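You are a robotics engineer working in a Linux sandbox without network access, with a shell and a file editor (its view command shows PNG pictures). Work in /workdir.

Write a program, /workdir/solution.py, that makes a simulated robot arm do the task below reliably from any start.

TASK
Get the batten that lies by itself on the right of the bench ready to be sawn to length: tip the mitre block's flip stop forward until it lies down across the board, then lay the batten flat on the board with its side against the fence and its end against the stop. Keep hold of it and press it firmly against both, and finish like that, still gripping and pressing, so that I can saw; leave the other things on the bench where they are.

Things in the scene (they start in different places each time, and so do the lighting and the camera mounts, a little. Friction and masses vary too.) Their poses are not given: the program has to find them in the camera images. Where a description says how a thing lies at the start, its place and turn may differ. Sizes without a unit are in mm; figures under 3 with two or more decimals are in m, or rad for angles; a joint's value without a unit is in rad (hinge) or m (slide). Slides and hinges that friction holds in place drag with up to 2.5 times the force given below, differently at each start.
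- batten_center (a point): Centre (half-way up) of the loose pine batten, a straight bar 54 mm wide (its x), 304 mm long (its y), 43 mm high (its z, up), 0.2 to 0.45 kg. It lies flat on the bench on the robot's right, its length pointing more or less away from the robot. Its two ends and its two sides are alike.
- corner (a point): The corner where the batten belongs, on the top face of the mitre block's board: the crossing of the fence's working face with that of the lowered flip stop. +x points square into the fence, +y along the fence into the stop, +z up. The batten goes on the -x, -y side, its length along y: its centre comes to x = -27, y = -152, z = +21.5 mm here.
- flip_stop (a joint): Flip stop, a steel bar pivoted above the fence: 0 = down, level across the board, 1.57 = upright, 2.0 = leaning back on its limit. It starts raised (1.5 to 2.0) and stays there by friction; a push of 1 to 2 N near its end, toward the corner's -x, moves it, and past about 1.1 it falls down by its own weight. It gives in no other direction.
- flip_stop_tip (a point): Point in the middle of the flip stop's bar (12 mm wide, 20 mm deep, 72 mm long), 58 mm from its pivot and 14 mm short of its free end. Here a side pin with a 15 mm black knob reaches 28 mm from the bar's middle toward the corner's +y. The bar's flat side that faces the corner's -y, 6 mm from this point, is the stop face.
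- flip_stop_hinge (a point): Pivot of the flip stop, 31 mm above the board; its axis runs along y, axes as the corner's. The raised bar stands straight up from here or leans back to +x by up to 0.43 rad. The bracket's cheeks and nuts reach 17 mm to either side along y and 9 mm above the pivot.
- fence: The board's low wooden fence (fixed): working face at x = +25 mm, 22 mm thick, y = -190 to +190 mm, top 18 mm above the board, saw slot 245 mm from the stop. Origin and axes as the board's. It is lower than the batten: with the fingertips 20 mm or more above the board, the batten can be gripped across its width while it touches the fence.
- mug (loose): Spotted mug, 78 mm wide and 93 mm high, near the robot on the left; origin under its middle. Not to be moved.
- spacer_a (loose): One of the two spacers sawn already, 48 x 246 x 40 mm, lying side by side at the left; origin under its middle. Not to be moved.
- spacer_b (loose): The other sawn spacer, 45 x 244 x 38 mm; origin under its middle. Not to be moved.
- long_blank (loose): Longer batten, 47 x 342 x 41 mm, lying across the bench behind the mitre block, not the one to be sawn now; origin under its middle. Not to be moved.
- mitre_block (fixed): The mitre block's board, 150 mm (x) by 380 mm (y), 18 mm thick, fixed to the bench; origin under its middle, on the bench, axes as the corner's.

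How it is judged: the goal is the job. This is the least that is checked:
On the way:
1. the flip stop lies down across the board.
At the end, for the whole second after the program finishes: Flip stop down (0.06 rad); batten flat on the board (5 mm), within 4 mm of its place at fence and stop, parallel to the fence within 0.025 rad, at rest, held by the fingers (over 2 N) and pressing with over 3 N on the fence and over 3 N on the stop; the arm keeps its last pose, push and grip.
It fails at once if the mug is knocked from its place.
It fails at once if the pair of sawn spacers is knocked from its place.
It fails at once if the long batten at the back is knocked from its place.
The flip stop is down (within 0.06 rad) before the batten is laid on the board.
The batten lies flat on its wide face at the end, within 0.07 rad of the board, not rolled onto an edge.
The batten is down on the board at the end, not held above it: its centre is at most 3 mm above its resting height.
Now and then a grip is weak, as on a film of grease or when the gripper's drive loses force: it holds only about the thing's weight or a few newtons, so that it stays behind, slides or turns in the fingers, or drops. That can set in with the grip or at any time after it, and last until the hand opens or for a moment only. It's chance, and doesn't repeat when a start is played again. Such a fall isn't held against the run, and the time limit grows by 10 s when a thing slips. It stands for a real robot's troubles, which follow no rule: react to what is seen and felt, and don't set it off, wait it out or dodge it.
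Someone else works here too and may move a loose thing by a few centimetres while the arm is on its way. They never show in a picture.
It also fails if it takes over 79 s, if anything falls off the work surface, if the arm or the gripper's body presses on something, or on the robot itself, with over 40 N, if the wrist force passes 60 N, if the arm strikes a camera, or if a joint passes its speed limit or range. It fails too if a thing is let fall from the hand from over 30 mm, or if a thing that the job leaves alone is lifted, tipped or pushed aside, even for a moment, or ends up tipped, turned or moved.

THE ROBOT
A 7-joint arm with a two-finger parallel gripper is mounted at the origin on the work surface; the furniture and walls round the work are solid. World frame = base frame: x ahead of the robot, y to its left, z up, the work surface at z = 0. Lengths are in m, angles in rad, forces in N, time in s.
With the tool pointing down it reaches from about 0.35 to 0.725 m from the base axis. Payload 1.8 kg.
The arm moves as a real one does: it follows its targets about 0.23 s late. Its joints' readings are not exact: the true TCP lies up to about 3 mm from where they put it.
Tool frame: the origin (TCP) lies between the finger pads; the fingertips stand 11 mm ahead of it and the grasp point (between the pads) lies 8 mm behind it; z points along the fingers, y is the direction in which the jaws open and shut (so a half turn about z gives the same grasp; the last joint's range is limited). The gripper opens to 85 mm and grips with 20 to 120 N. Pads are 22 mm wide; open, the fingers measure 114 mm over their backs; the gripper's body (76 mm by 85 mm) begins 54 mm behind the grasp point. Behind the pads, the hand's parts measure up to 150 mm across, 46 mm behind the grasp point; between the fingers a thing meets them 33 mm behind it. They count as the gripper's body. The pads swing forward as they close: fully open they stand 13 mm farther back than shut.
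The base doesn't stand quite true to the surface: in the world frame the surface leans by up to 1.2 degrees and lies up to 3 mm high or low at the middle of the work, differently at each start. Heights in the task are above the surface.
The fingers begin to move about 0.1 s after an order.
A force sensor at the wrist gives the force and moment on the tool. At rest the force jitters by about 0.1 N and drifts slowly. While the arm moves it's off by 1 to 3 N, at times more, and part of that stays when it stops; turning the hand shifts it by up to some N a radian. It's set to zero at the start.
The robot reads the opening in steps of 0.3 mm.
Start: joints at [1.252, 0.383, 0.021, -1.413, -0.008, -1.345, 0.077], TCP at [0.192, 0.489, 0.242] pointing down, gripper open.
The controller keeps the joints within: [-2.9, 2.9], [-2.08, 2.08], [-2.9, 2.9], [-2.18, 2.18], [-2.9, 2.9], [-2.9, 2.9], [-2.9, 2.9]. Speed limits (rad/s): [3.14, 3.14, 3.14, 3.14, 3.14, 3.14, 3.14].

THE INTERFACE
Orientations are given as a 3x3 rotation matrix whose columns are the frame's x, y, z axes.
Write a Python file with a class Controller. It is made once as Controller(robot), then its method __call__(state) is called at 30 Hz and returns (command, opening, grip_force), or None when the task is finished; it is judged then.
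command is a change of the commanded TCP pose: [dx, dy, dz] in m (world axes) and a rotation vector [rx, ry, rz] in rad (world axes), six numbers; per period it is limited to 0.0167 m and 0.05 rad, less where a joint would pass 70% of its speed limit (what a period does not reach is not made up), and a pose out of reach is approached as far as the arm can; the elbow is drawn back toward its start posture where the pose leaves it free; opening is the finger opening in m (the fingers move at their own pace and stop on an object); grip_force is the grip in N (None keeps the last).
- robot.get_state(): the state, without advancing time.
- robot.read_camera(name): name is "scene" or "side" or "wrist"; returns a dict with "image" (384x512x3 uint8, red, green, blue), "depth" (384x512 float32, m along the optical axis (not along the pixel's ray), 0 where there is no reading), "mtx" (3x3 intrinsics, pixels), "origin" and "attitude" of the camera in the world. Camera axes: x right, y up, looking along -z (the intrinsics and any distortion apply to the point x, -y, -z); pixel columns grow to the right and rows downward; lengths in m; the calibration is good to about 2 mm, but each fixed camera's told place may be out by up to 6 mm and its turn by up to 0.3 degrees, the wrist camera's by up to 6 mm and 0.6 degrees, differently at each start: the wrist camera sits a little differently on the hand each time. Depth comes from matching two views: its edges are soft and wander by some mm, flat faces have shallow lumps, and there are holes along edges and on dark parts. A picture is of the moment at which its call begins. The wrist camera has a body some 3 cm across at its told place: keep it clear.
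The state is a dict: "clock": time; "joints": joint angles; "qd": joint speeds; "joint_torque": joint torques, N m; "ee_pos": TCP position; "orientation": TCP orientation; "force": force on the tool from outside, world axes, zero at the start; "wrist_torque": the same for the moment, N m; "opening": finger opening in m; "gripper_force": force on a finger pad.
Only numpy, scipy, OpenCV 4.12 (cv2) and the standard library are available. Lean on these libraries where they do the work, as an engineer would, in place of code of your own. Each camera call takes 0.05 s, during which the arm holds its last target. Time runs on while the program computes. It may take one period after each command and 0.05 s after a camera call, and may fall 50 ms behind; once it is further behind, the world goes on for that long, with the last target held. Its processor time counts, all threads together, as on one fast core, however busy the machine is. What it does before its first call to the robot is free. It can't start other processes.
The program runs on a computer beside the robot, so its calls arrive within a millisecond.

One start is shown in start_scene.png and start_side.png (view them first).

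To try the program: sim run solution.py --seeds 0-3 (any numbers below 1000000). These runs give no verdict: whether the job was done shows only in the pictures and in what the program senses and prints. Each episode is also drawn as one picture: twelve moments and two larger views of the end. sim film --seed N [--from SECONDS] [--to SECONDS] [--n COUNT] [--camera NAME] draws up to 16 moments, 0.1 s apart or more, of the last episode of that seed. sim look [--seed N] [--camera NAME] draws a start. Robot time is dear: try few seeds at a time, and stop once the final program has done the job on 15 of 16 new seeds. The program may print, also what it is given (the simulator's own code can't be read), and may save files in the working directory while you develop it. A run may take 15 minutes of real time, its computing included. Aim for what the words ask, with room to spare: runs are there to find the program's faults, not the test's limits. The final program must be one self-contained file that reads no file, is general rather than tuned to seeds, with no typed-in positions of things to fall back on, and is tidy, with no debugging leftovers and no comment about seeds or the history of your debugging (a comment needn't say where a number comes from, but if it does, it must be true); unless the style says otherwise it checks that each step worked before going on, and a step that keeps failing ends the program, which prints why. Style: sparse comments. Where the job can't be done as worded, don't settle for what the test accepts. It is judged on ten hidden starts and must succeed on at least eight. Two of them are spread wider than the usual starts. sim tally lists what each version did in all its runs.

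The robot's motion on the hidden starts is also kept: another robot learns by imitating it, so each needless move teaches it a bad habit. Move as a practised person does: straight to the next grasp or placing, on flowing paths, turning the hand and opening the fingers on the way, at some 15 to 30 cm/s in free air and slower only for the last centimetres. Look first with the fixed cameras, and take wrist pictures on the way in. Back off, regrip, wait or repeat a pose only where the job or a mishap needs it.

View /workdir/start_scene.png

View /workdir/start_side.png

```bash
cd /workdir; ls -la; sim --help; sim run --help; sim look --help; sim film --help; nproc; python3 -V
```

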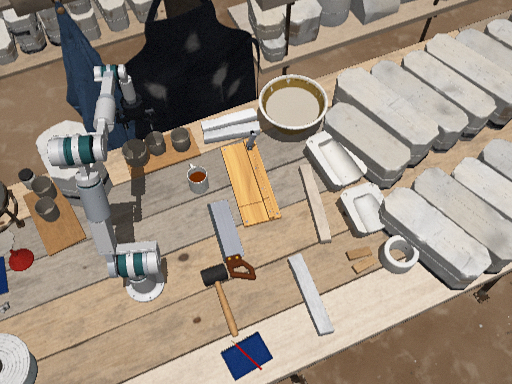

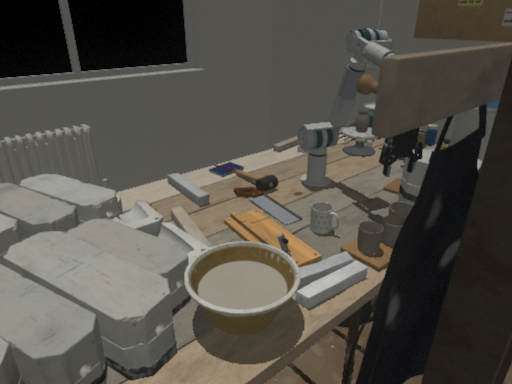

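```text
total 648
drwxr-xr-x  3 agent agent   4096 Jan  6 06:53 .
drwxr-xr-x 23 root  root    4096 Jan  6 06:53 ..
drwxr-xr-x  2 agent agent   4096 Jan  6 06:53 pics
-rw-r--r--  1 agent agent 376572 Jan  1  1970 start_scene.png
-rw-r--r--  1 agent agent 273986 Jan  1  1970 start_side.png
usage: sim [-h] {run,look,film,tally} ...

positional arguments:
  {run,look,film,tally}

options:
  -h, --help            show this help message and exit
usage: sim run [-h] [--seeds SEEDS] [--film] program

positional arguments:
  program

options:
  -h, --help     show this help message and exit
  --seeds SEEDS
  --film
usage: sim look [-h] [--seed SEED] [--camera CAMERA]

options:
  -h, --help       show this help message and exit
  --seed SEED
  --camera CAMERA
usage: sim film [-h] [--seed SEED] [--from START] [--to STOP] [--n N]
                [--camera CAMERA]

options:
  -h, --help       show this help message and exit
  --seed SEED
  --from START
  --to STOP
  --n N
  --camera CAMERA
4
Python 3.13.15
```

```bash
cd /workdir; mkdir -p data; cat > grab.py <<'E'
import numpy as np, pickle, os, time
class Controller:
    def __init__(s, robot):
        s.r=robot
    def __call__(s, st):
        d={n:s.r.read_camera(n) for n in ("scene","side","wrist")}
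        d['st']=st
        i=len([f for f in os.listdir('data') if f.startswith('g')])
        pickle.dump(d,open('data/g%d_%d.pkl'%(i,os.getpid()),'wb'))
        print(i,st)
        for n in ("scene","side","wrist"): print(n,{k:v for k,v in d[n].items() if k not in('image','depth')})
        return None
E
sim run grab.py --seeds 0-1; ls data pics; python3 -c "import matplotlib" 
```

```text
seed 0: ran (1.45 s)
  peaks (forces smoothed over 0.04 s; joint_speed as a share of its limit): {'wrist_N': 0.02, 'joint_speed': 0.0}
  printed:
    0 {'clock': 0.0, 'joints': array([ 1.25304002e+00,  3.83321518e-01,  2.58606555e-02, -1.41367828e+00,
           -1.21230205e-03, -1.34210361e+00,  7.12468679e-02]), 'qd': array([-0.00370507, -0.00170499, -0.00293756,  0.00093048,  0.00218072,
            0.00576293,  0.00041059]), 'joint_torque': array([-3.01167818e-01, -2.26024044e+01, -9.75437549e-01,  1.06319911e+01,
           -4.49583782e-01, -8.19525918e-02,  1.16381371e-02]), 'ee_pos': array([0.18755497, 0.49126801, 0.24179085]), 'orientation': array([[ 0.35638743,  0.93430918, -0.007372  ],
           [ 0.93433613, -0.35635864,  0.00495222],
           [ 0.00199983, -0.00865284, -0.99996056]]), 'force': array([0., 0., 0.]), 'wrist_torque': array([-0.00220189, -0.00142426, -0.00331199]), 'gripper_force': 0.0, 'opening': 0.085407}
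    scene {'mtx': array([[503.24860136,   0.        , 254.61507648],
           [  0.        , 503.24860136, 199.90180639],
           [  0.        ,   0.        ,   1.        ]]), 'origin': array([ 0.12859587, -0.74158215,  1.75864774]), 'attitude': array([[ 0.91395923,  0.36506943, -0.17720847],
           [-0.40516575,  0.79639408, -0.44899575],
           [-0.02278684,  0.48216261,  0.87578535]])}
    side {'mtx': array([[375.64639735,   0.        , 253.00352978],
           [  0.        , 375.64639735, 195.92133974],
           [  0.        ,   0.        ,   1.        ]]), 'origin': array([1.29438582, 1.06211204, 0.69861524]), 'attitude': array([[-0.75880548, -0.2842667 ,  0.58600912],
           [ 0.6513069 , -0.32608476,  0.68517739],
           [-0.00368447,  0.90158814,  0.43257977]])}
    wrist {'mtx': array([[295.3568773 ,   0.        , 257.71839849],
           [  0.        , 295.3568773 , 188.13457553],
           [  0.        ,   0.        ,   1.        ]]), 'origin': array([0.22575734, 0.5481167 , 0.3747291 ]), 'attitude': array([[ 0.93415548,  0.34215624,  0.10140337],
           [-0.35675177,  0.90255985,  0.24106822],
           [-0.00903962, -0.26137104,  0.96519608]])}
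seed 1: ran (1.45 s)
  peaks (forces smoothed over 0.04 s; joint_speed as a share of its limit): {'wrist_N': 0.57, 'joint_speed': 0.03}
  printed:
    1 {'clock': 0.0, 'joints': array([ 1.25549556e+00,  3.83381517e-01,  2.62725698e-02, -1.41377722e+00,
            5.03677116e-05, -1.34261734e+00,  8.14864574e-02]), 'qd': array([ 0.00078961,  0.00116768,  0.0053194 ,  0.00606238, -0.07563916,
            0.00227955,  0.00132282]), 'joint_torque': array([-6.84295761e-01, -2.23094898e+01, -9.79264781e-01,  1.08094961e+01,
           -4.19100754e-01, -9.28739453e-02,  1.14569344e-02]), 'ee_pos': array([0.18576226, 0.49173238, 0.24166493]), 'orientation': array([[ 0.3635541 ,  0.93153052, -0.00890497],
           [ 0.9315724 , -0.36352563,  0.00468766],
           [ 0.00112951, -0.00999984, -0.99994936]]), 'force': array([0., 0., 0.]), 'wrist_torque': array([ 0.0032683 , -0.00747773,  0.00221236]), 'gripper_force': 0.0, 'opening': 0.085407}
    scene {'mtx': array([[503.24860136,   0.        , 254.61507648],
           [  0.        , 503.24860136, 199.90180639],
           [  0.        ,   0.        ,   1.        ]]), 'origin': array([ 0.1734926 , -0.70162775,  1.7742091 ]), 'attitude': array([[ 0.91632887,  0.35980275, -0.17573667],
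           [-0.40009475,  0.80482242, -0.43838916],
           [-0.01629682,  0.47201997,  0.88143722]])}
    side {'mtx': array([[375.64639735,   0.        , 253.00352978],
           [  0.        , 375.64639735, 195.92133974],
           [  0.        ,   0.        ,   1.        ]]), 'origin': array([1.32335154, 1.07559518, 0.693961  ]), 'attitude': array([[-0.75490374, -0.27949516,  0.59329824],
           [ 0.65582644, -0.32649272,  0.68065717],
           [ 0.00346717,  0.90293132,  0.42977089]])}
    wrist {'mtx': array([[295.3568773 ,   0.        , 257.71839849],
           [  0.        , 295.3568773 , 188.13457553],
           [  0.        ,   0.        ,   1.        ]]), 'origin': array([0.22503908, 0.5482733 , 0.37474896]), 'attitude': array([[ 0.93146115,  0.34900674,  0.10283198],
           [-0.36374275,  0.89980458,  0.24092099],
           [-0.00844564, -0.26181293,  0.96508169]])}
2 run
data:
g0_886.pkl
g1_885.pkl

pics:
Traceback (most recent call last):
  File "<string>", line 1, in <module>
    import matplotlib
ModuleNotFoundError: No module named 'matplotlib'
```

```bash
cd /workdir; cat > viz.py <<'E'
import numpy as np, cv2, pickle, sys, glob
def cloud(c):
    d=c['depth'];K=c['mtx'];v,u=np.mgrid[:d.shape[0],:d.shape[1]]
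    p=np.stack([(u-K[0,2])/K[0,0]*d,-(v-K[1,2])/K[1,1]*d,-d],-1)
    return p@c['attitude'].T+c['origin']
def top(c,res=0.002,x=(-0.1,1.0),y=(-0.7,0.7),zr=(-0.01,0.08),s=2):
    P=cloud(c);m=c['depth']>0
    P=P[m];I=c['image'][m]
    H=int((x[1]-x[0])/res);W=int((y[1]-y[0])/res)
    a=np.zeros((H,W,3),np.uint8);b=a.copy()
    col=cv2.applyColorMap(np.clip((P[:,2]-zr[0])/(zr[1]-zr[0])*255,0,255).astype(np.uint8)[:,None],cv2.COLORMAP_TURBO)[:,0]
    o=np.argsort(P[:,2])
    r=((x[1]-P[o,0])/res).astype(int);cc=((y[1]-P[o,1])/res).astype(int)
    for dr in range(s):
      for dc in range(s):
        k=(r+dr>=0)&(r+dr<H)&(cc+dc>=0)&(cc+dc<W)&(P[o,2]<0.3)
        a[r[k]+dr,cc[k]+dc]=I[o][k][:,::-1];b[r[k]+dr,cc[k]+dc]=col[o][k]
    return np.hstack([a,b])
if __name__=='__main__':
    fs=sorted(glob.glob('data/g*'))
    d=pickle.load(open(fs[0],'rb'))
    cv2.imwrite('pics/t.png',np.vstack([top(d['scene'],s=3),top(d['side'],s=3)]))
    d1=pickle.load(open(fs[1],'rb'))
    cv2.imwrite('pics/u.png',np.vstack([np.hstack([e[n]['image'][:,:,::-1] for n in ('scene','side','wrist')]) for e in (d,d1)]))
    cv2.imwrite('pics/v.png',np.hstack([cv2.resize(d['scene']['image'][90:350,180:370,::-1],None,fx=4,fy=4,interpolation=cv2.INTER_CUBIC),cv2.resize(d['side']['image'][110:370,160:380,::-1],None,fx=4,fy=4,interpolation=cv2.INTER_CUBIC)]))
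E
python3 viz.py
```

View /workdir/pics/t.png

View /workdir/pics/u.png

View /workdir/pics/v.png

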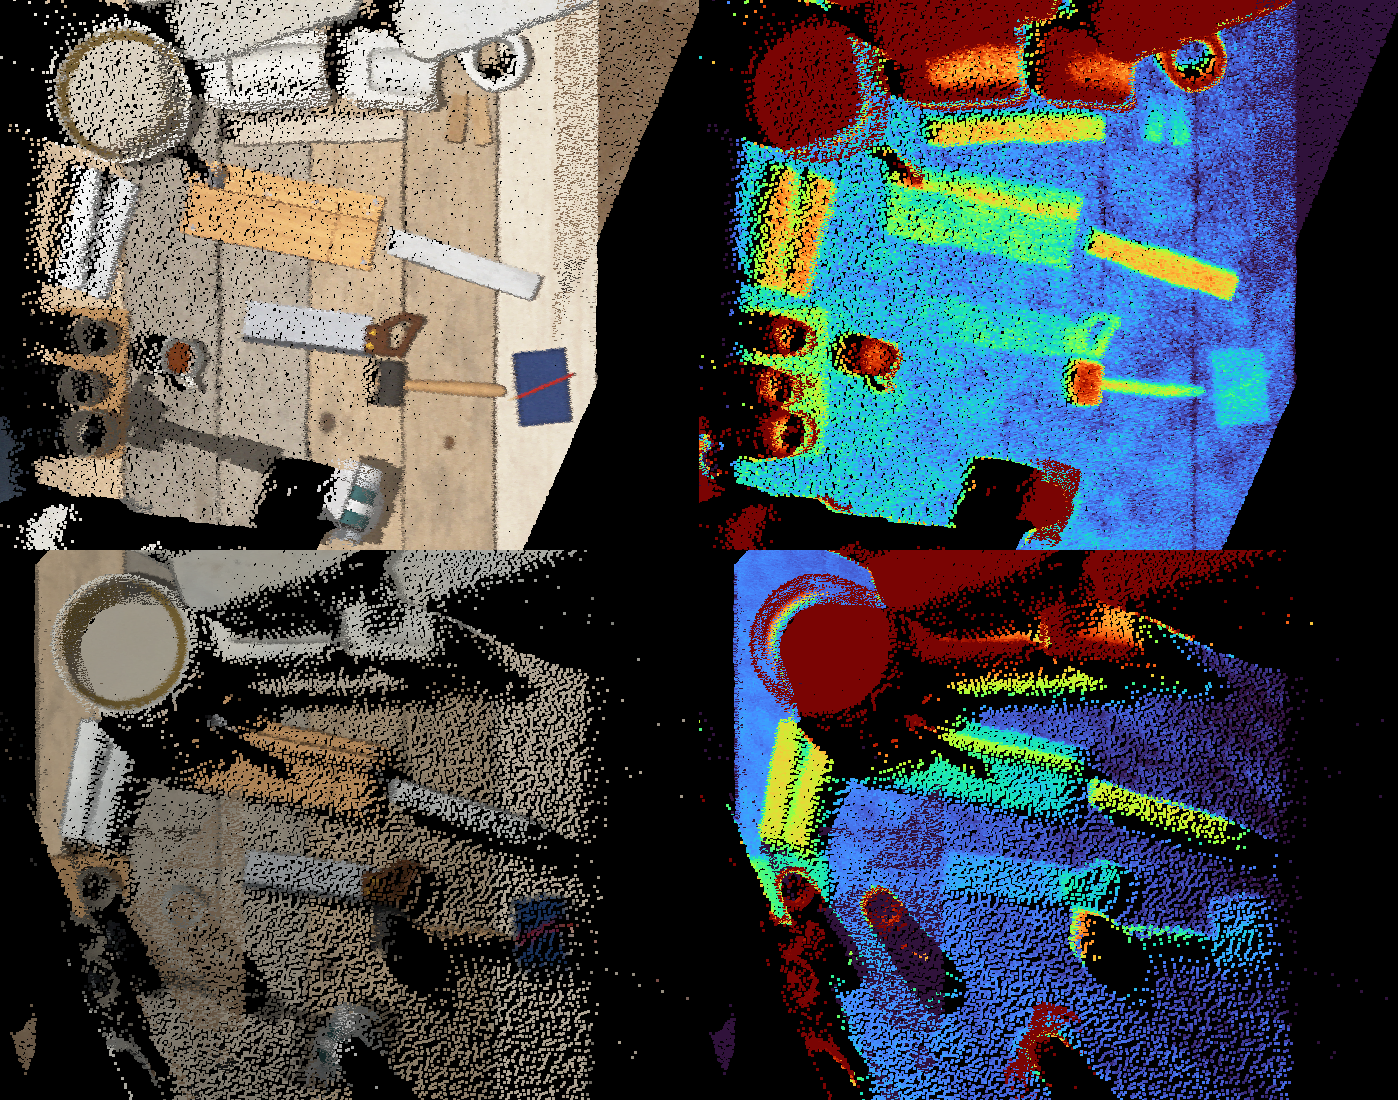

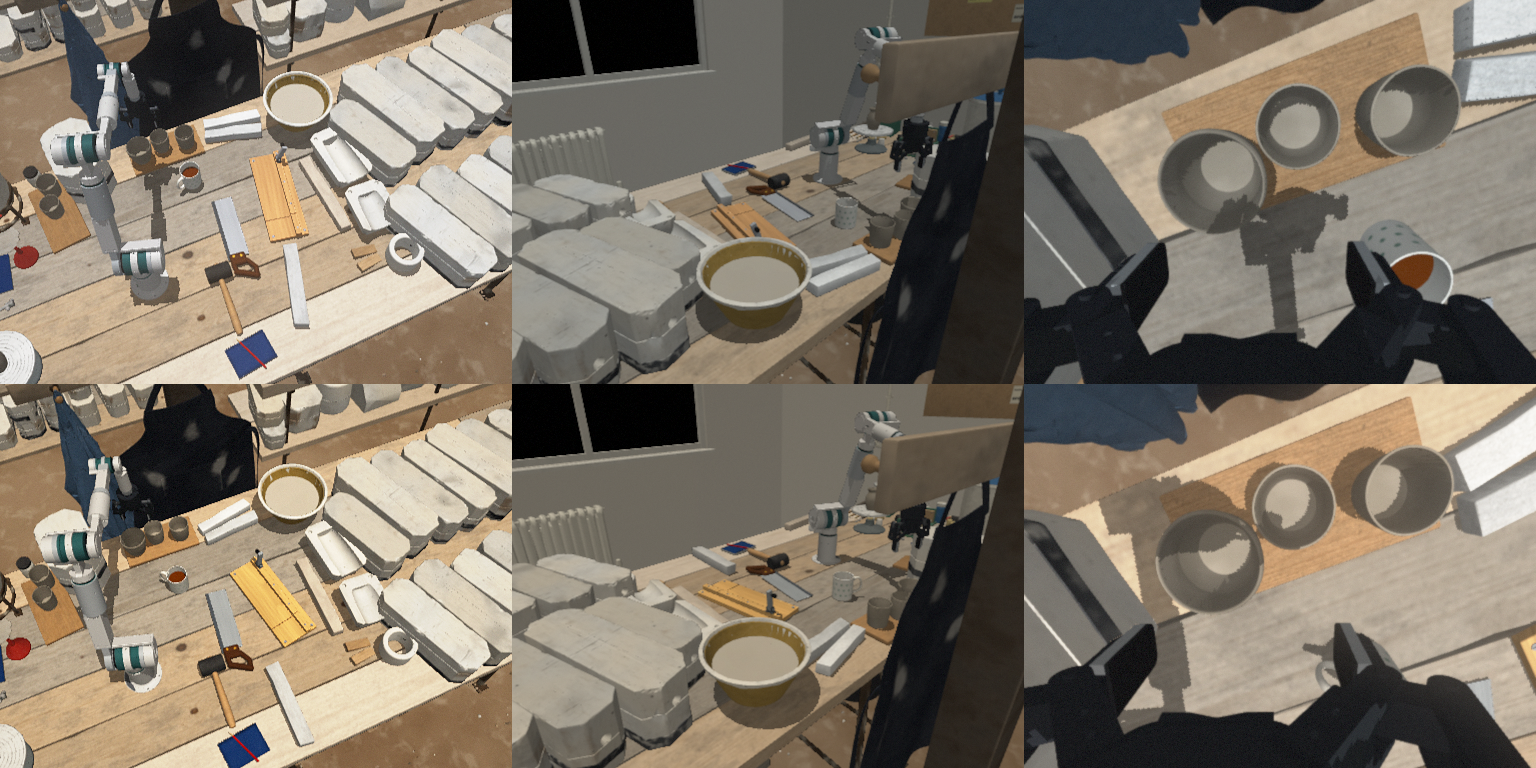

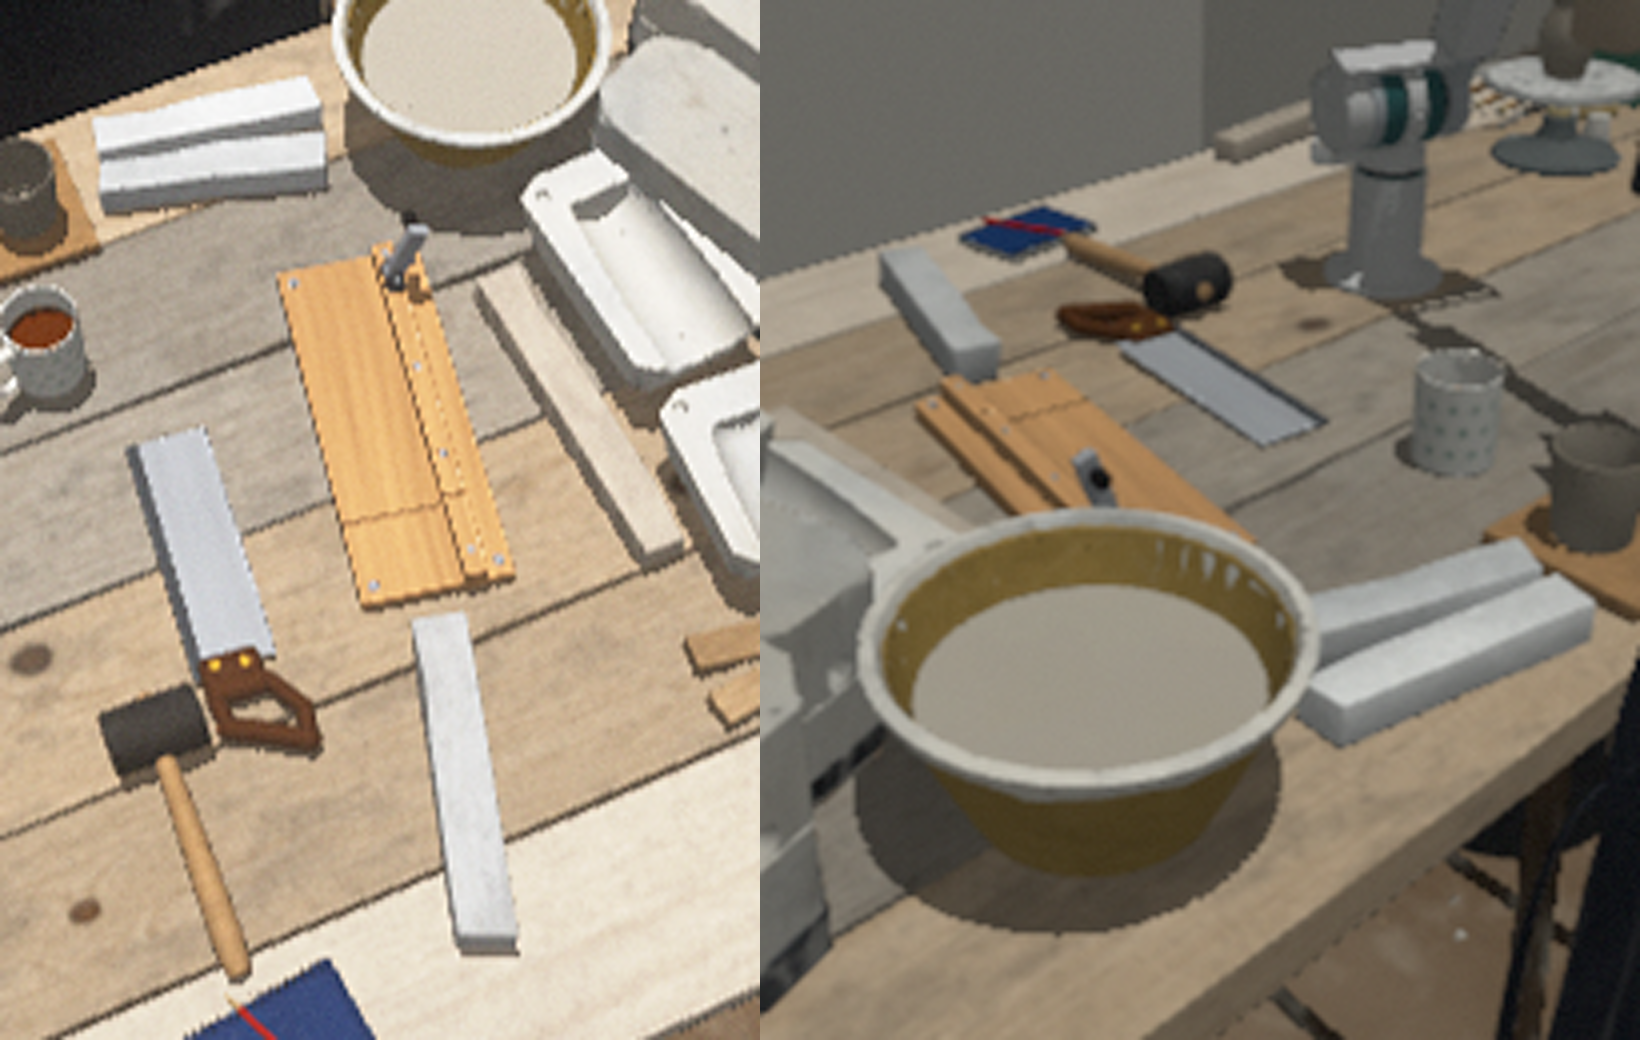

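```bash
cd /workdir; for s in 2 3 4 5 6 7 8 9 10 11 12 13; do sim look --seed $s --camera scene; done; ls pics; python3 -c "
import pickle,glob,cv2,numpy as np
o=[]
for f in sorted(glob.glob('data/g*')):
    c=pickle.load(open(f,'rb'))['wrist'];d=c['depth']
    im=cv2.applyColorMap(np.clip((d-0.05)/0.4*255,0,255).astype(np.uint8),cv2.COLORMAP_TURBO);im[d==0]=0
    print(d[d>0].min())
    o.append(np.hstack([im,(255*(c['image'][:,:,::-1]/255.)**0.5).astype(np.uint8)]))
cv2.imwrite('pics/t.png',cv2.resize(np.vstack(o),None,fx=1.5,fy=1.5))
"
```

View /workdir/pics/t.png

```text
picture: /workdir/pics/look_1.png
picture: /workdir/pics/look_2.png
picture: /workdir/pics/look_3.png
picture: /workdir/pics/look_4.png
picture: /workdir/pics/look_5.png
picture: /workdir/pics/look_6.png
picture: /workdir/pics/look_7.png
picture: /workdir/pics/look_8.png
picture: /workdir/pics/look_9.png
picture: /workdir/pics/look_10.png
picture: /workdir/pics/look_11.png
picture: /workdir/pics/look_12.png
look_1.png
look_10.png
look_11.png
look_12.png
look_2.png
look_3.png
look_4.png
look_5.png
look_6.png
look_7.png
look_8.png
look_9.png
t.png
u.png
v.png
0.05455671
0.05290801
```

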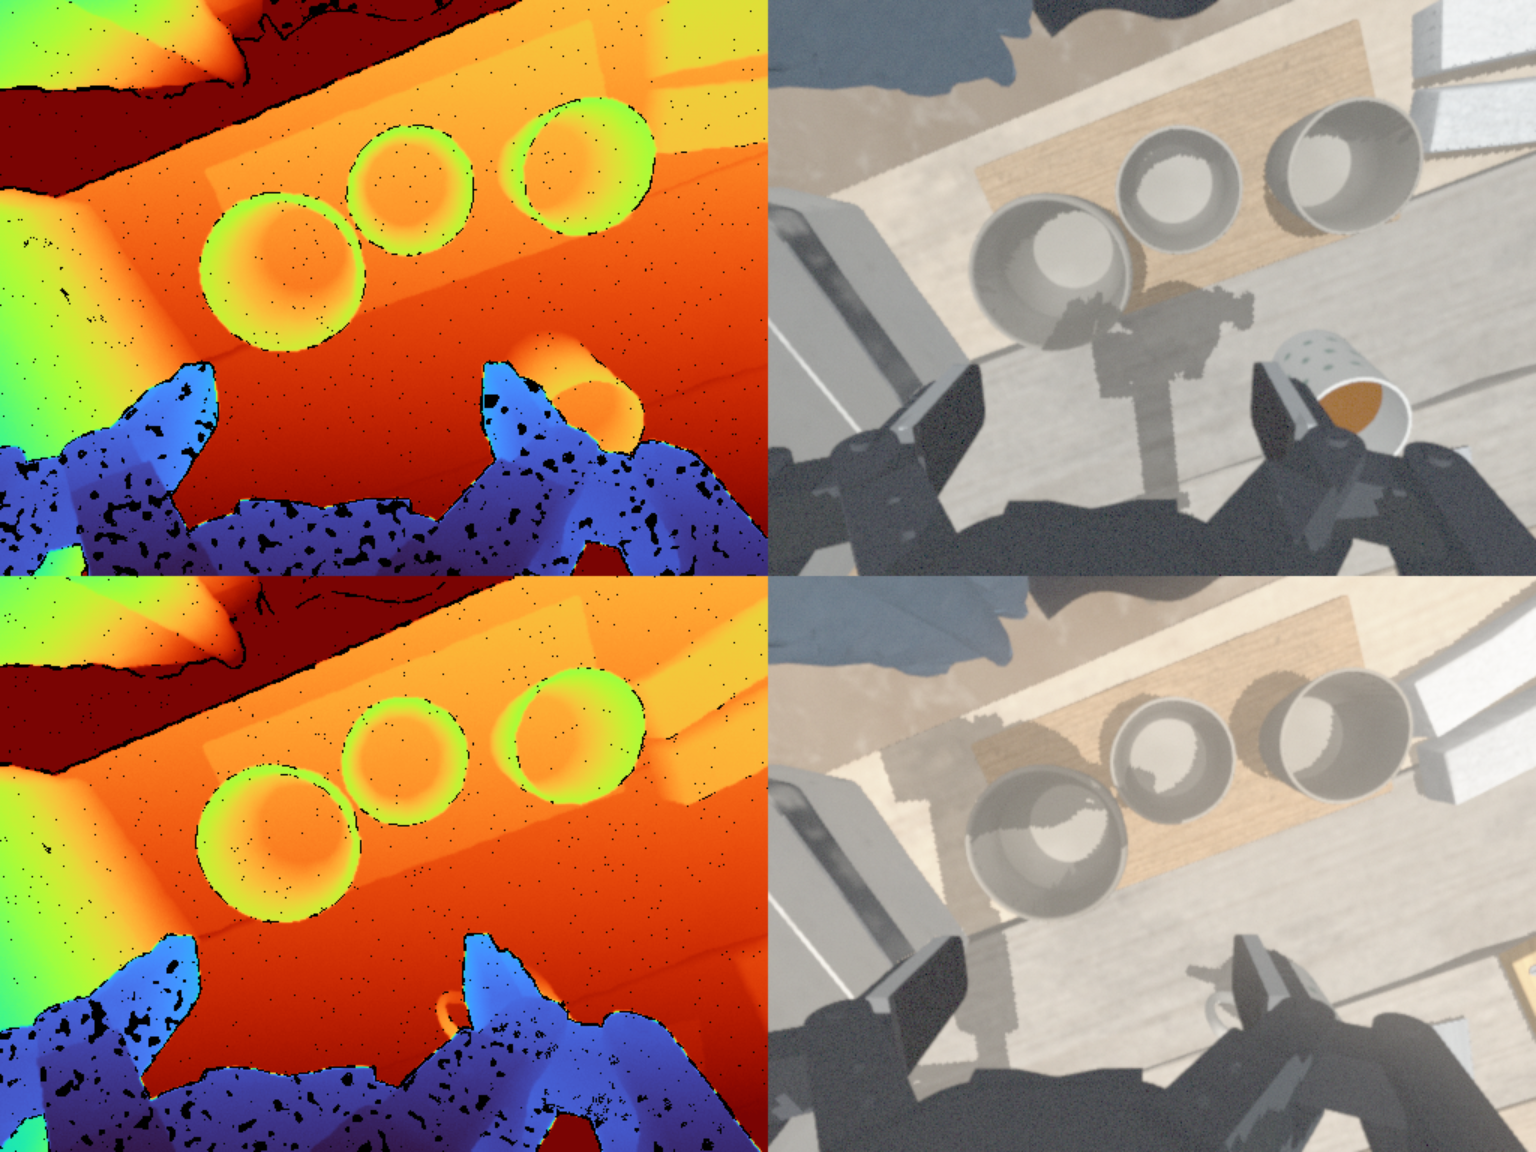

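```bash
cd /workdir; python3 -c "
import cv2,numpy as np
I=[cv2.imread('pics/look_%d.png'%i) for i in range(1,13)];print(I[0].shape)
I=[cv2.resize(i,(512,384))[70:384,110:430] for i in I]
cv2.imwrite('pics/t.png',cv2.resize(np.vstack([np.hstack(I[k*4:k*4+4]) for k in range(3)]),None,fx=1.3,fy=1.3))
"
```

View /workdir/pics/t.png

```text
(384, 512, 3)
```

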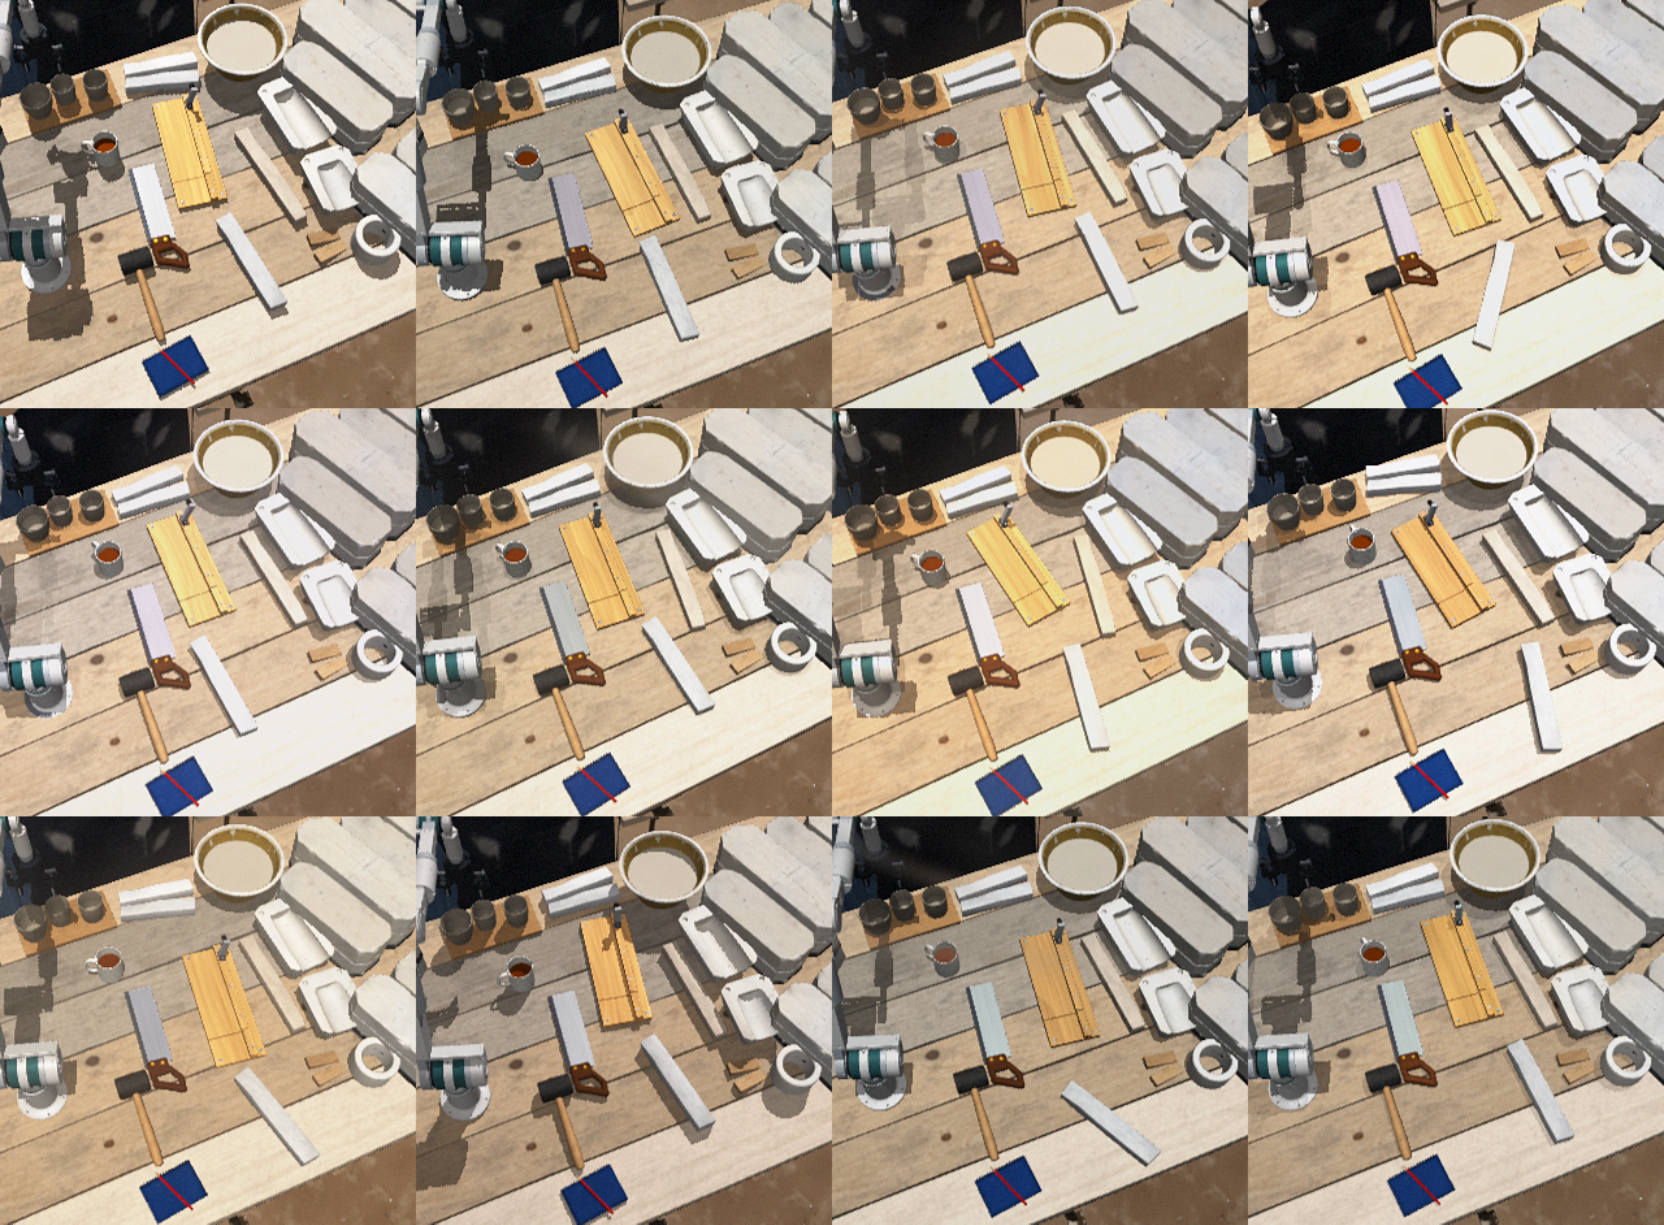

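```bash
cd /workdir; cat > f.py <<'E'
import pickle,glob,cv2,numpy as np
from viz import cloud
o=[]
for f in sorted(glob.glob('data/g*')):
    d=pickle.load(open(f,'rb'));c=d['wrist'];st=d['st']
    print((c['origin']-st['ee_pos'])@st['orientation'], st['orientation'].T@c['attitude'])
    P=(cloud(c)[c['depth']>0]-st['ee_pos'])@st['orientation']*1000
    P=P[(P[:,2]<20)&(P[:,2]>-60)]
    row=[]
    for a,b,m in((1,2,P[:,0]<99),(0,2,P[:,1]>0),(0,2,P[:,1]<0),(1,0,P[:,2]>-30)):
        w=840 if a==1 else 360
        im=np.full((480,w,3),255,np.uint8)
        off=60 if b==2 else 40
        for g in range(-70,71,10):
            cv2.line(im,(w//2+g*6,0),(w//2+g*6,480),(200,200,255) if g else (0,0,255));cv2.line(im,(0,(g+off)*6),(w,(g+off)*6),(200,200,255) if g else (0,0,255))
        u=(P[m,a]*6+w//2).astype(int);v=((P[m,b]+off)*6).astype(int);k=(u>=0)&(u<w)&(v>=0)&(v<480)
        im[v[k],u[k]]=0;row.append(im)
    o.append(np.hstack(row))
cv2.imwrite('pics/t.png',np.vstack(o))
E
python3 f.py
```

View /workdir/pics/t.png

```text
[ 0.06699648  0.01428402 -0.13293311] [[-4.22867061e-04  9.64711765e-01  2.63307865e-01]
 [ 9.99999836e-01  3.06321213e-04  4.83674551e-04]
 [ 3.85949745e-04  2.63308027e-01 -9.64711736e-01]]
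[ 0.06710152  0.01470266 -0.133162  ] [[-2.25723625e-04  9.64820227e-01  2.62910399e-01]
 [ 9.99998766e-01  6.26483115e-04 -1.44049165e-03]
 [-1.55452441e-03  2.62909750e-01 -9.64819178e-01]]
```

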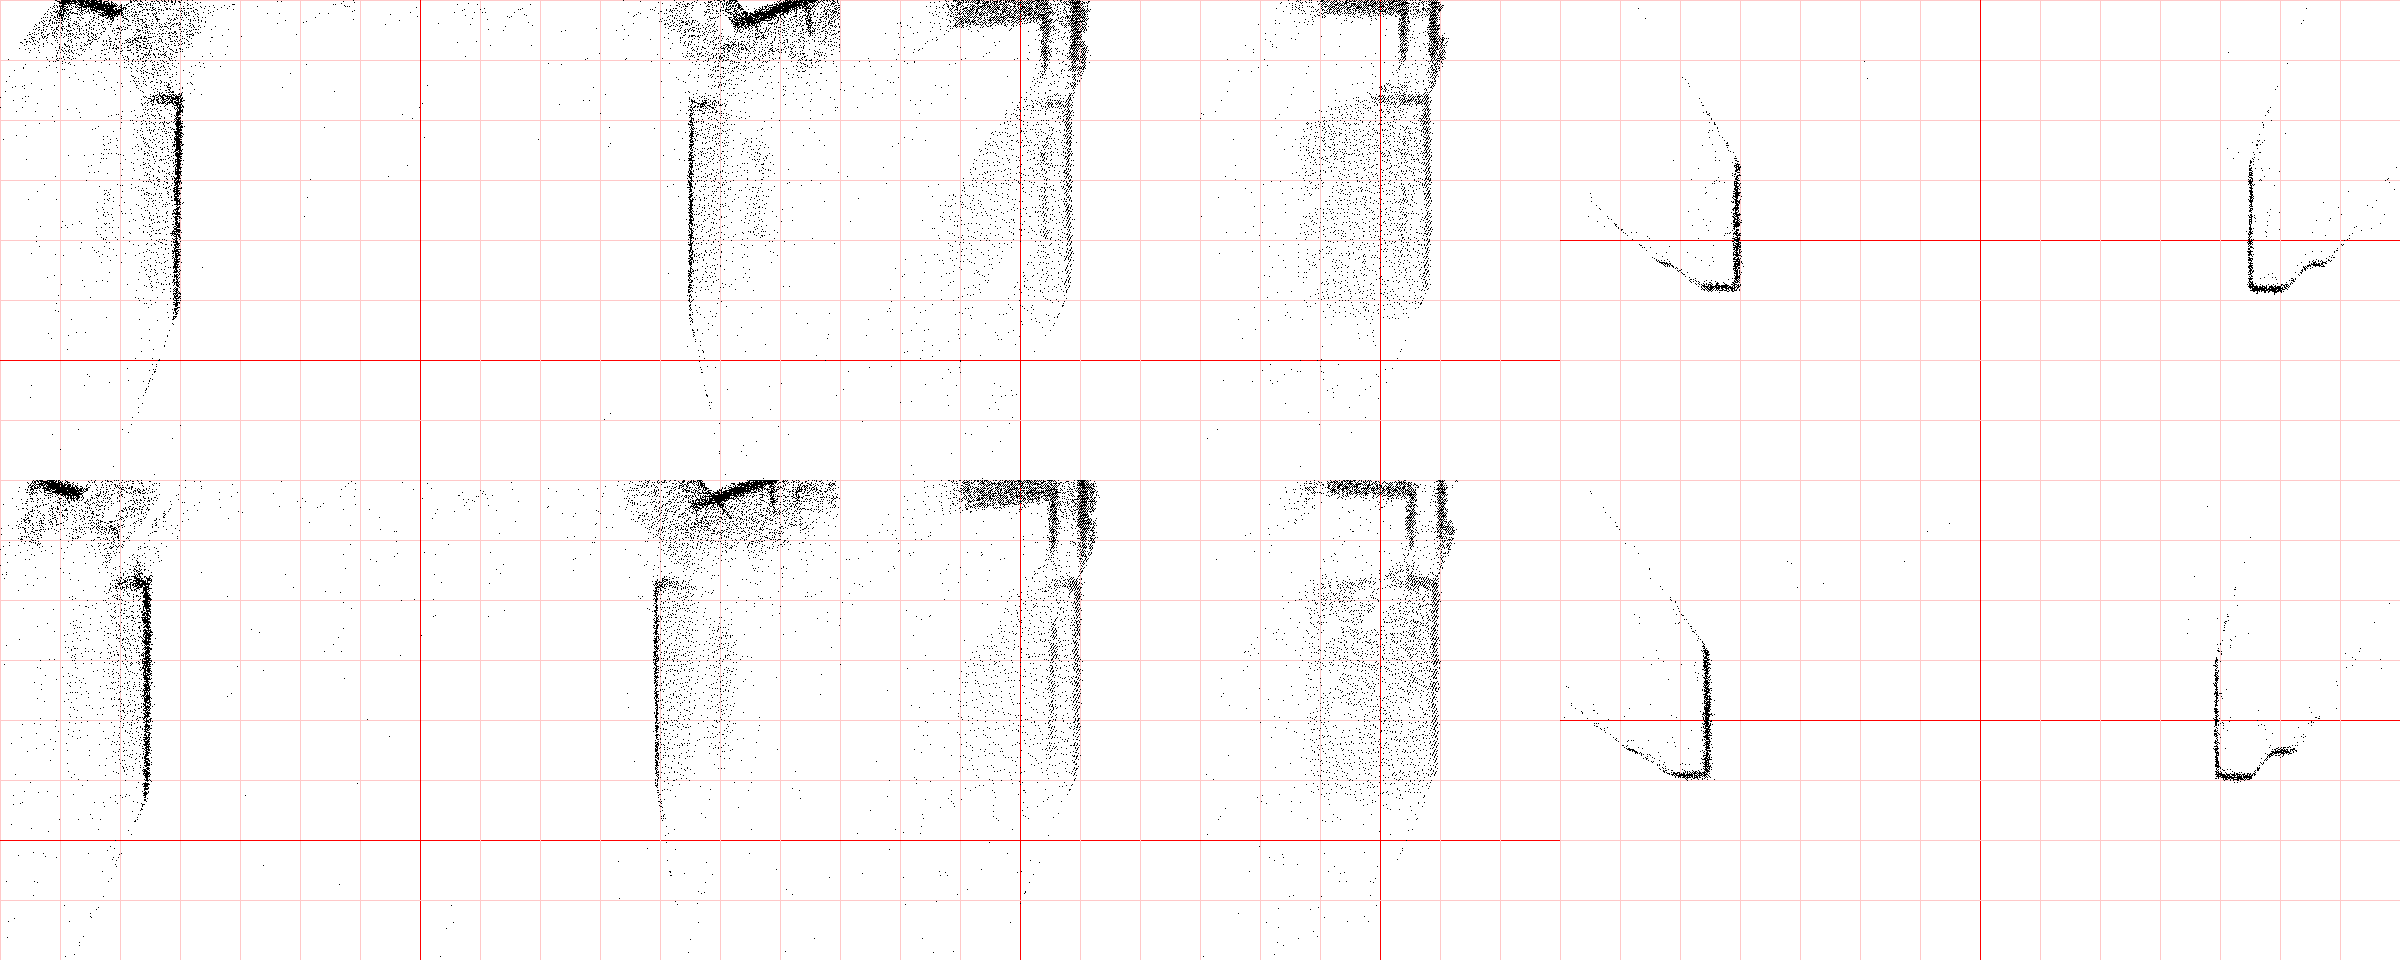

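```bash
cd /workdir; cat > core.py <<'E'
"""Tip the mitre block's flip stop down, then hold the batten pressed against fence and stop."""
import cv2
import numpy as np
from scipy.interpolate import BSpline
from scipy.optimize import least_squares
from scipy.spatial.transform import Rotation

cv2.setNumThreads(1)

PERIOD = 1 / 30
BATTEN_W, BATTEN_L, BATTEN_H = 0.054, 0.304, 0.043
BOARD_T, FENCE_H = 0.018, 0.018
# Rectangles are (x min, x max, y min, y max); the mitre block's are in the corner's frame.
BATTEN = (-BATTEN_W / 2, BATTEN_W / 2, -BATTEN_L / 2, BATTEN_L / 2)
BOARD = (-0.100, 0.050, -0.340, 0.040)
FENCE = (0.0, 0.022, -0.340, 0.040)
HINGE = np.array([0.011, 0.006, 0.031])
BAR_L, BAR_HALF_DEPTH = 0.072, 0.010

OPEN = 0.085
# Tool axes in the frame of a thing: jaws across its x, camera toward its +y, fingers down.
HAND = np.array([[0.0, 1, 0], [1, 0, 0], [0, 0, -1]])


class Failure(Exception):
    """A step could not be done."""


class Frame:
    def __init__(self, origin, axes):
        self.origin, self.axes = np.asarray(origin, float), np.asarray(axes, float)

    def world(self, points):
        return np.asarray(points) @ self.axes.T + self.origin

    def local(self, points):
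        return (np.asarray(points) - self.origin) @ self.axes

    def moved(self, x=0.0, y=0.0, z=0.0, yaw=0.0):
        return Frame(self.world([x, y, z]), self.axes @ turn([0, 0, yaw]))


def turn(rotvec):
    return Rotation.from_rotvec(rotvec).as_matrix()


def rotvec(matrix):
    return Rotation.from_matrix(matrix).as_rotvec()


def axes_from(up, along):
    z = up / np.linalg.norm(up)
    x = np.cross(along, z)
    x /= np.linalg.norm(x)
    return np.column_stack([x, np.cross(z, x), z])


def limited(vector, length):
    return vector * min(1.0, length / max(np.linalg.norm(vector), 1e-12))


def cloud(picture, stride=1):
    depth, k = picture["depth"][::stride, ::stride], picture["mtx"]
    rows, cols = np.nonzero(depth)
    d = depth[rows, cols]
    rays = np.column_stack([(cols * stride - k[0, 2]) / k[0, 0] * d,
                            (k[1, 2] - rows * stride) / k[1, 1] * d, -d])
    return Frame(picture["origin"], picture["attitude"]).world(rays)


def outside(points, rect):
    """Signed distance from a rectangle, negative inside it."""
    x, y = points[..., 0], points[..., 1]
    return np.maximum(np.maximum(rect[0] - x, x - rect[1]), np.maximum(rect[2] - y, y - rect[3]))


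def thinned(points, count):
    return points[::len(points) // count + 1]


def fit_plane(points, bands):
    """Coefficients of z = a x + b y + c, fitted to ever narrower bands starting round z = 0."""
    design = np.column_stack([points[:, :2], np.ones(len(points))])
    plane = np.zeros(3)
    for band in bands:
        near = np.abs(points[:, 2] - design @ plane) < band
        if near.sum() < 50:
            return None
        plane = np.linalg.lstsq(design[near], points[near, 2], rcond=None)[0]
    return plane


def on_plane(frame, plane):
    up = frame.axes @ [-plane[0], -plane[1], 1]
    return Frame(frame.world([0, 0, plane[2]]), axes_from(up, frame.axes[:, 1]))


def fit_outline(groups, softness):
    """Shift and turn (x, y, yaw) of rectangles that keep each group of points on its side.

    A group is (points, rectangle, +1 if they belong inside it or -1 if outside).
    """
    def residuals(q):
        c, s = np.cos(q[2]), np.sin(q[2])
        misses = [side * outside((p[:, :2] - q[:2]) @ [[c, -s], [s, c]], rect) / softness
                  for p, rect, side in groups]
        return np.concatenate([np.logaddexp(0, 2 * np.concatenate(misses)) / 2, q * [20, 20, 3]])

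    return least_squares(residuals, np.zeros(3), loss="soft_l1", x_scale=[0.01, 0.01, 0.07],
                         max_nfev=12, ftol=1e-4).x


class HeightMap:
    """Heights above the bench on a grid over the arm's reach."""
    CELL, HALF = 0.005, 100

    def __init__(self, points, bench):
        self.bench = bench
        p = bench.local(points)
        p = p[(np.abs(p[:, :2]).max(axis=1) < self.HALF * self.CELL) & (p[:, 2] < 0.14)]
        size = 2 * self.HALF + 1
        col, row = np.rint(p[:, :2] / self.CELL + self.HALF).astype(int).T
        total, count = (
            cv2.GaussianBlur(np.bincount(row * size + col, w, size * size)
                             .reshape(size, size).astype(np.float32), (3, 3), 0.7)
            for w in (np.clip(p[:, 2], 0, 0.08), None))
        self.seen = (count > 0.05).astype(np.float32)
        self.height = total / np.maximum(count, 0.05) * self.seen

    def match(self, blocks, yaws, allowed):
        """Best place for a shape of (rectangle, height) blocks with free bench round it."""
        rect = np.array(blocks[0][0]) + [-0.015, 0.015, -0.015, 0.015]
        reach = int(np.hypot(np.abs(rect[:2]).max(), np.abs(rect[2:]).max()) / self.CELL) + 1
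        grid = np.stack(np.meshgrid(*[np.arange(-reach, reach + 1) * self.CELL] * 2), axis=-1)
        cells = np.stack(np.meshgrid(*[np.arange(-self.HALF, self.HALF + 1) * self.CELL] * 2), axis=-1)
        barred = ~allowed(cells @ self.bench.axes[:, :2].T + self.bench.origin)
        best = (np.inf, None)
        for yaw in yaws:
            p = grid @ turn([0, 0, yaw])[:2, :2]
            window = (outside(p, rect) < 0).astype(np.float32)
            shape = np.zeros_like(window)
            for block, height in blocks:
                shape[outside(p, block) < 0] = height
            squares, cross, own, seen = (
                cv2.filter2D(image, -1, kernel, borderType=cv2.BORDER_CONSTANT)
                for image, kernel in ((self.height ** 2, window), (self.height, shape),
                                      (self.seen, shape ** 2), (self.seen, window)))
            cost = (squares - 2 * cross + own + 0.015 ** 2 * (window.sum() - seen)) / window.sum()
            cost[barred] = np.inf
            at = np.unravel_index(cost.argmin(), cost.shape)
            if cost[at] < best[0]:
                best = (cost[at], self.bench.moved(*cells[at], yaw=yaw))
        return np.sqrt(best[0]), best[1]


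def find_bench(points):
    middle = Frame([0.5, 0, 0], np.eye(3))
    p = middle.local(points)
    plane = fit_plane(p[np.abs(p[:, :2]).max(axis=1) < 0.45], (0.025, 0.015, 0.009, 0.006, 0.005, 0.005))
    if plane is None:
        raise Failure("the bench is not in view")
    return on_plane(middle, plane)


def fit_board(points, corner, softness):
    """Refine the corner's frame on the outlines of board and fence; None if too little is seen."""
    p = corner.local(points)
    p = p[(outside(p, BOARD) < 0.02) & (p[:, 2] < 0.04)]
    plane = fit_plane(thinned(p[(outside(p, BOARD) < -0.01) & (p[:, 0] < -0.01)], 2000), (0.012, 0.006, 0.004))
    if plane is None:
        return None
    p[:, 2] -= p[:, :2] @ plane[:2] + plane[2]
    rim, fence = np.abs(outside(p, BOARD)) < 0.015, np.abs(outside(p, FENCE)) < 0.015
    level, raised = np.abs(p[:, 2]) < BOARD_T / 2, np.abs(p[:, 2] - FENCE_H) < FENCE_H / 2
    groups = [(p[rim & level], BOARD, 1), (p[rim & (p[:, 2] < -BOARD_T / 2)], BOARD, -1),
              (p[fence & raised], FENCE, 1), (p[fence & level], FENCE, -1)]
    if min(len(g[0]) for g in groups) < 80:
        return None
    x, y, yaw = fit_outline([(thinned(q, 900), rect, side) for q, rect, side in groups], softness)
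    return corner.moved(x, y, plane @ [-0.03, -0.1, 1], yaw)


def find_board(points, heights):
    y = (BOARD[2] + BOARD[3]) / 2
    blocks = [(np.subtract(BOARD, [0, 0, y, y]), BOARD_T), (np.subtract(FENCE, [0, 0, y, y]), BOARD_T + FENCE_H)]
    error, middle = heights.match(blocks, np.arange(-1.5, 1.51, 0.1), lambda p: np.hypot(p[..., 0], p[..., 1]) < 0.8)
    corner = middle.moved(y=-y, z=BOARD_T)
    for _ in range(2):
        corner = corner and fit_board(points, corner, 0.003)
    return corner, error
E
cat > t1.py <<'E'
from core import *
import pickle,glob,time
for f in sorted(glob.glob('data/g*')):
    d=pickle.load(open(f,'rb'));t=time.process_time()
    P=cloud(d['scene']);b=find_bench(P);H=HeightMap(P,b);t1=time.process_time()
    c,e=find_board(P,H);t2=time.process_time()
    e2,bt=H.match([(BATTEN,BATTEN_H)],np.arange(-1.57,1.57,0.1),lambda p:p[...,1]<0)
    print(b.origin,b.axes[:,2],c.origin,rotvec(c.axes),e,bt.origin,rotvec(bt.axes),e2,t1-t,t2-t1,time.process_time()-t2)
    print(find_bench(cloud(d['side'])).axes[:,2],find_bench(cloud(d['side'])).origin)
E
OMP_NUM_THREADS=1 python3 t1.py
```

```text
[0.5        0.         0.00638483] [ 0.00283075 -0.01761983  0.99984075] [0.62902473 0.27964913 0.02650431] [ 0.01729698  0.00450433 -0.19090998] 0.008430218 [ 0.47498888 -0.22496507  0.00249116] [ 0.01713136  0.0051927  -0.27001776] 0.01095054 0.08839375000000005 1.607339187 1.156427876
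[ 0.00616719 -0.01354981  0.99988918] [ 0.5         0.         -0.00103182]
[0.5        0.         0.00596088] [ 0.01450484 -0.00346863  0.99988878] [0.55562373 0.24338333 0.02312643] [0.00477564 0.01415073 0.18150293] 0.008071257 [ 0.44499019 -0.30999814  0.00568349] [ 0.00295947  0.0146209  -0.07002386] 0.011644489 0.043201122999999786 1.2730534740000006 1.2124145039999998
[0.0189846  0.00273963 0.99981602] [0.5       0.        0.0017027]
```

```bash
cd /workdir; python3 - <<'E'
s=open('core.py').read()
a=s.index('class HeightMap');b=s.index('def find_bench')
s=s[:a]+'''class HeightMap:
    """Heights above the bench on a grid, for finding things by their shape."""
    CELL, SIZE = 0.006, 192
    UNSEEN_COST = 0.015 ** 2

    def __init__(self, points, bench):
        self.bench = bench
        size = self.SIZE
        ticks = np.fft.fftfreq(size, 1 / size) * self.CELL
        self.cells = np.stack(np.meshgrid(ticks, ticks), axis=-1).astype(np.float32)
        p = bench.local(points)
        p = p[(np.abs(p[:, :2]).max(axis=1) < ticks.max()) & (p[:, 2] < 0.14)]
        col, row = np.rint(p[:, :2] / self.CELL).astype(int).T % size
        total, count = (np.bincount(row * size + col, w, size * size).reshape(size, size).astype(np.float32)
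                        for w in (np.clip(p[:, 2], 0, 0.08), None))
        height = total / np.maximum(count, 1)
        self.spectra = [fft.rfft2(image) for image in (height ** 2, height, np.minimum(count, 1))]

    def match(self, blocks, yaws, allowed):
        """RMS misfit and frame of the best place for (rectangle, height) blocks with a free rim."""
        barred = ~allowed(self.cells @ self.bench.axes[:, :2].T + self.bench.origin)
        best = (np.inf, None)
        for yaw in yaws:
            p = self.cells @ turn([0, 0, yaw])[:2, :2].astype(np.float32)
            window = (outside(p, blocks[0][0]) < 0.015).astype(np.float32)
            shape = np.zeros_like(window)
            for rect, height in blocks:
                shape[outside(p, rect) < 0] = height
            kernels = (window, -2 * shape, shape ** 2 - self.UNSEEN_COST * window)
            spectrum = sum(s * fft.rfft2(k).conj() for s, k in zip(self.spectra, kernels))
            cost = fft.irfft2(spectrum) / window.sum() + self.UNSEEN_COST
            cost[barred] = np.inf
            at = np.unravel_index(cost.argmin(), cost.shape)
            if cost[at] < best[0]:
                best = (cost[at], self.bench.moved(*self.cells[at], yaw=yaw))
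        return np.sqrt(best[0]), best[1]


'''+s[b:]
s=s.replace("from scipy.interpolate","from scipy import fft\nfrom scipy.interpolate")
s=s.replace("plane = fit_plane(p[np.abs(p[:, :2]).max(axis=1) < 0.45], (","plane = fit_plane(thinned(p[np.abs(p[:, :2]).max(axis=1) < 0.45], 12000), (")
open('core.py','w').write(s)
E
OMP_NUM_THREADS=1 python3 t1.py;OMP_NUM_THREADS=1 python3 -m cProfile -s tottime t1.py | head -30
```

```text
[0.5        0.         0.00639047] [ 0.00246458 -0.01724372  0.99984828] [0.62913195 0.27961135 0.02653129] [ 0.01695573  0.00410901 -0.191574  ] 0.008823491 [ 0.47599064 -0.221967    0.00262153] [ 0.01680693  0.00477791 -0.27001441] 0.011455431 0.039733783999999994 0.06469638100000003 0.03114040600000001
[ 0.00623527 -0.01353703  0.99988893] [ 0.5         0.         -0.00107743]
[0.5        0.         0.00594337] [ 0.01502772 -0.00366514  0.99988036] [0.55540174 0.24344606 0.02316081] [0.00502233 0.0146534  0.18194045] 0.008617353 [ 0.43998959 -0.31199791  0.00570164] [ 0.00313759  0.01515052 -0.07002614] 0.012371729 0.08614675999999999 0.06277025600000008 0.028052615999999975
[0.01902859 0.0027339  0.9998152 ] [0.5        0.         0.00167361]
[0.5        0.         0.00639047] [ 0.00246458 -0.01724372  0.99984828] [0.62913195 0.27961135 0.02653129] [ 0.01695573  0.00410901 -0.191574  ] 0.008823491 [ 0.47599064 -0.221967    0.00262153] [ 0.01680693  0.00477791 -0.27001441] 0.011455431 0.06594948599999995 0.09170686300000008 0.047057322999999984
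[ 0.00623527 -0.01353703  0.99988893] [ 0.5         0.         -0.00107743]
[0.5        0.         0.00594337] [ 0.01502772 -0.00366514  0.99988036] [0.55540174 0.24344606 0.02316081] [0.00502233 0.0146534  0.18194045] 0.008617353 [ 0.43998959 -0.31199791  0.00570164] [ 0.00313759  0.01515052 -0.07002614] 0.012371729 0.04045589500000002 0.07322054099999997 0.031771077000000036
[0.01902859 0.0027339  0.9998152 ] [0.5        0.         0.00167361]
         622666 function calls (604552 primitive calls) in 0.948 seconds

   Ordered by: internal time

   ncalls  tottime  percall  cumtime  percall filename:lineno(function)
      794    0.059    0.000    0.059    0.000 core.py:72(outside)
      488    0.049    0.000    0.049    0.000 {method 'reduce' of 'numpy.ufunc' objects}
      511    0.044    0.000    0.044    0.000 {built-in method marshal.loads}
    95/92    0.040    0.000    0.043    0.000 {built-in method _imp.create_dynamic}
       12    0.036    0.003    0.036    0.003 core.py:37(local)
      384    0.034    0.000    0.034    0.000 {built-in method scipy.fft._pocketfft.pypocketfft.r2c}
        6    0.030    0.005    0.088    0.015 core.py:63(cloud)
        4    0.030    0.007    0.167    0.042 core.py:132(match)
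       38    0.025    0.001    0.025    0.001 core.py:34(world)
       22    0.020    0.001    0.020    0.001 _shape_base_impl.py:628(column_stack)
      116    0.016    0.000    0.021    0.000 core.py:104(residuals)
    95/80    0.015    0.000    0.046    0.001 {built-in method _imp.exec_dynamic}
        6    0.013    0.002    0.013    0.002 {method 'nonzero' of 'numpy.ndarray' objects}
      126    0.013    0.000    0.013    0.000 {built-in method scipy.fft._pocketfft.pypocketfft.c2r}
     1013    0.012    0.000    0.012    0.000 {method 'read' of '_io.BufferedReader' objects}
      511    0.011    0.000    0.057    0.000 <frozen importlib._bootstrap_external>:779(_compile_bytecode)
        6    0.011    0.002    0.077    0.013 core.py:152(find_bench)
  747/709    0.010    0.000    0.030    0.000 {built-in method builtins.__build_class__}
     1014    0.008    0.000    0.008    0.000 {built-in method _io.open_code}
     2587    0.008    0.000    0.008    0.000 {built-in method posix.stat}
       10    0.008    0.001    0.017    0.002 core.py:82(fit_plane)
```

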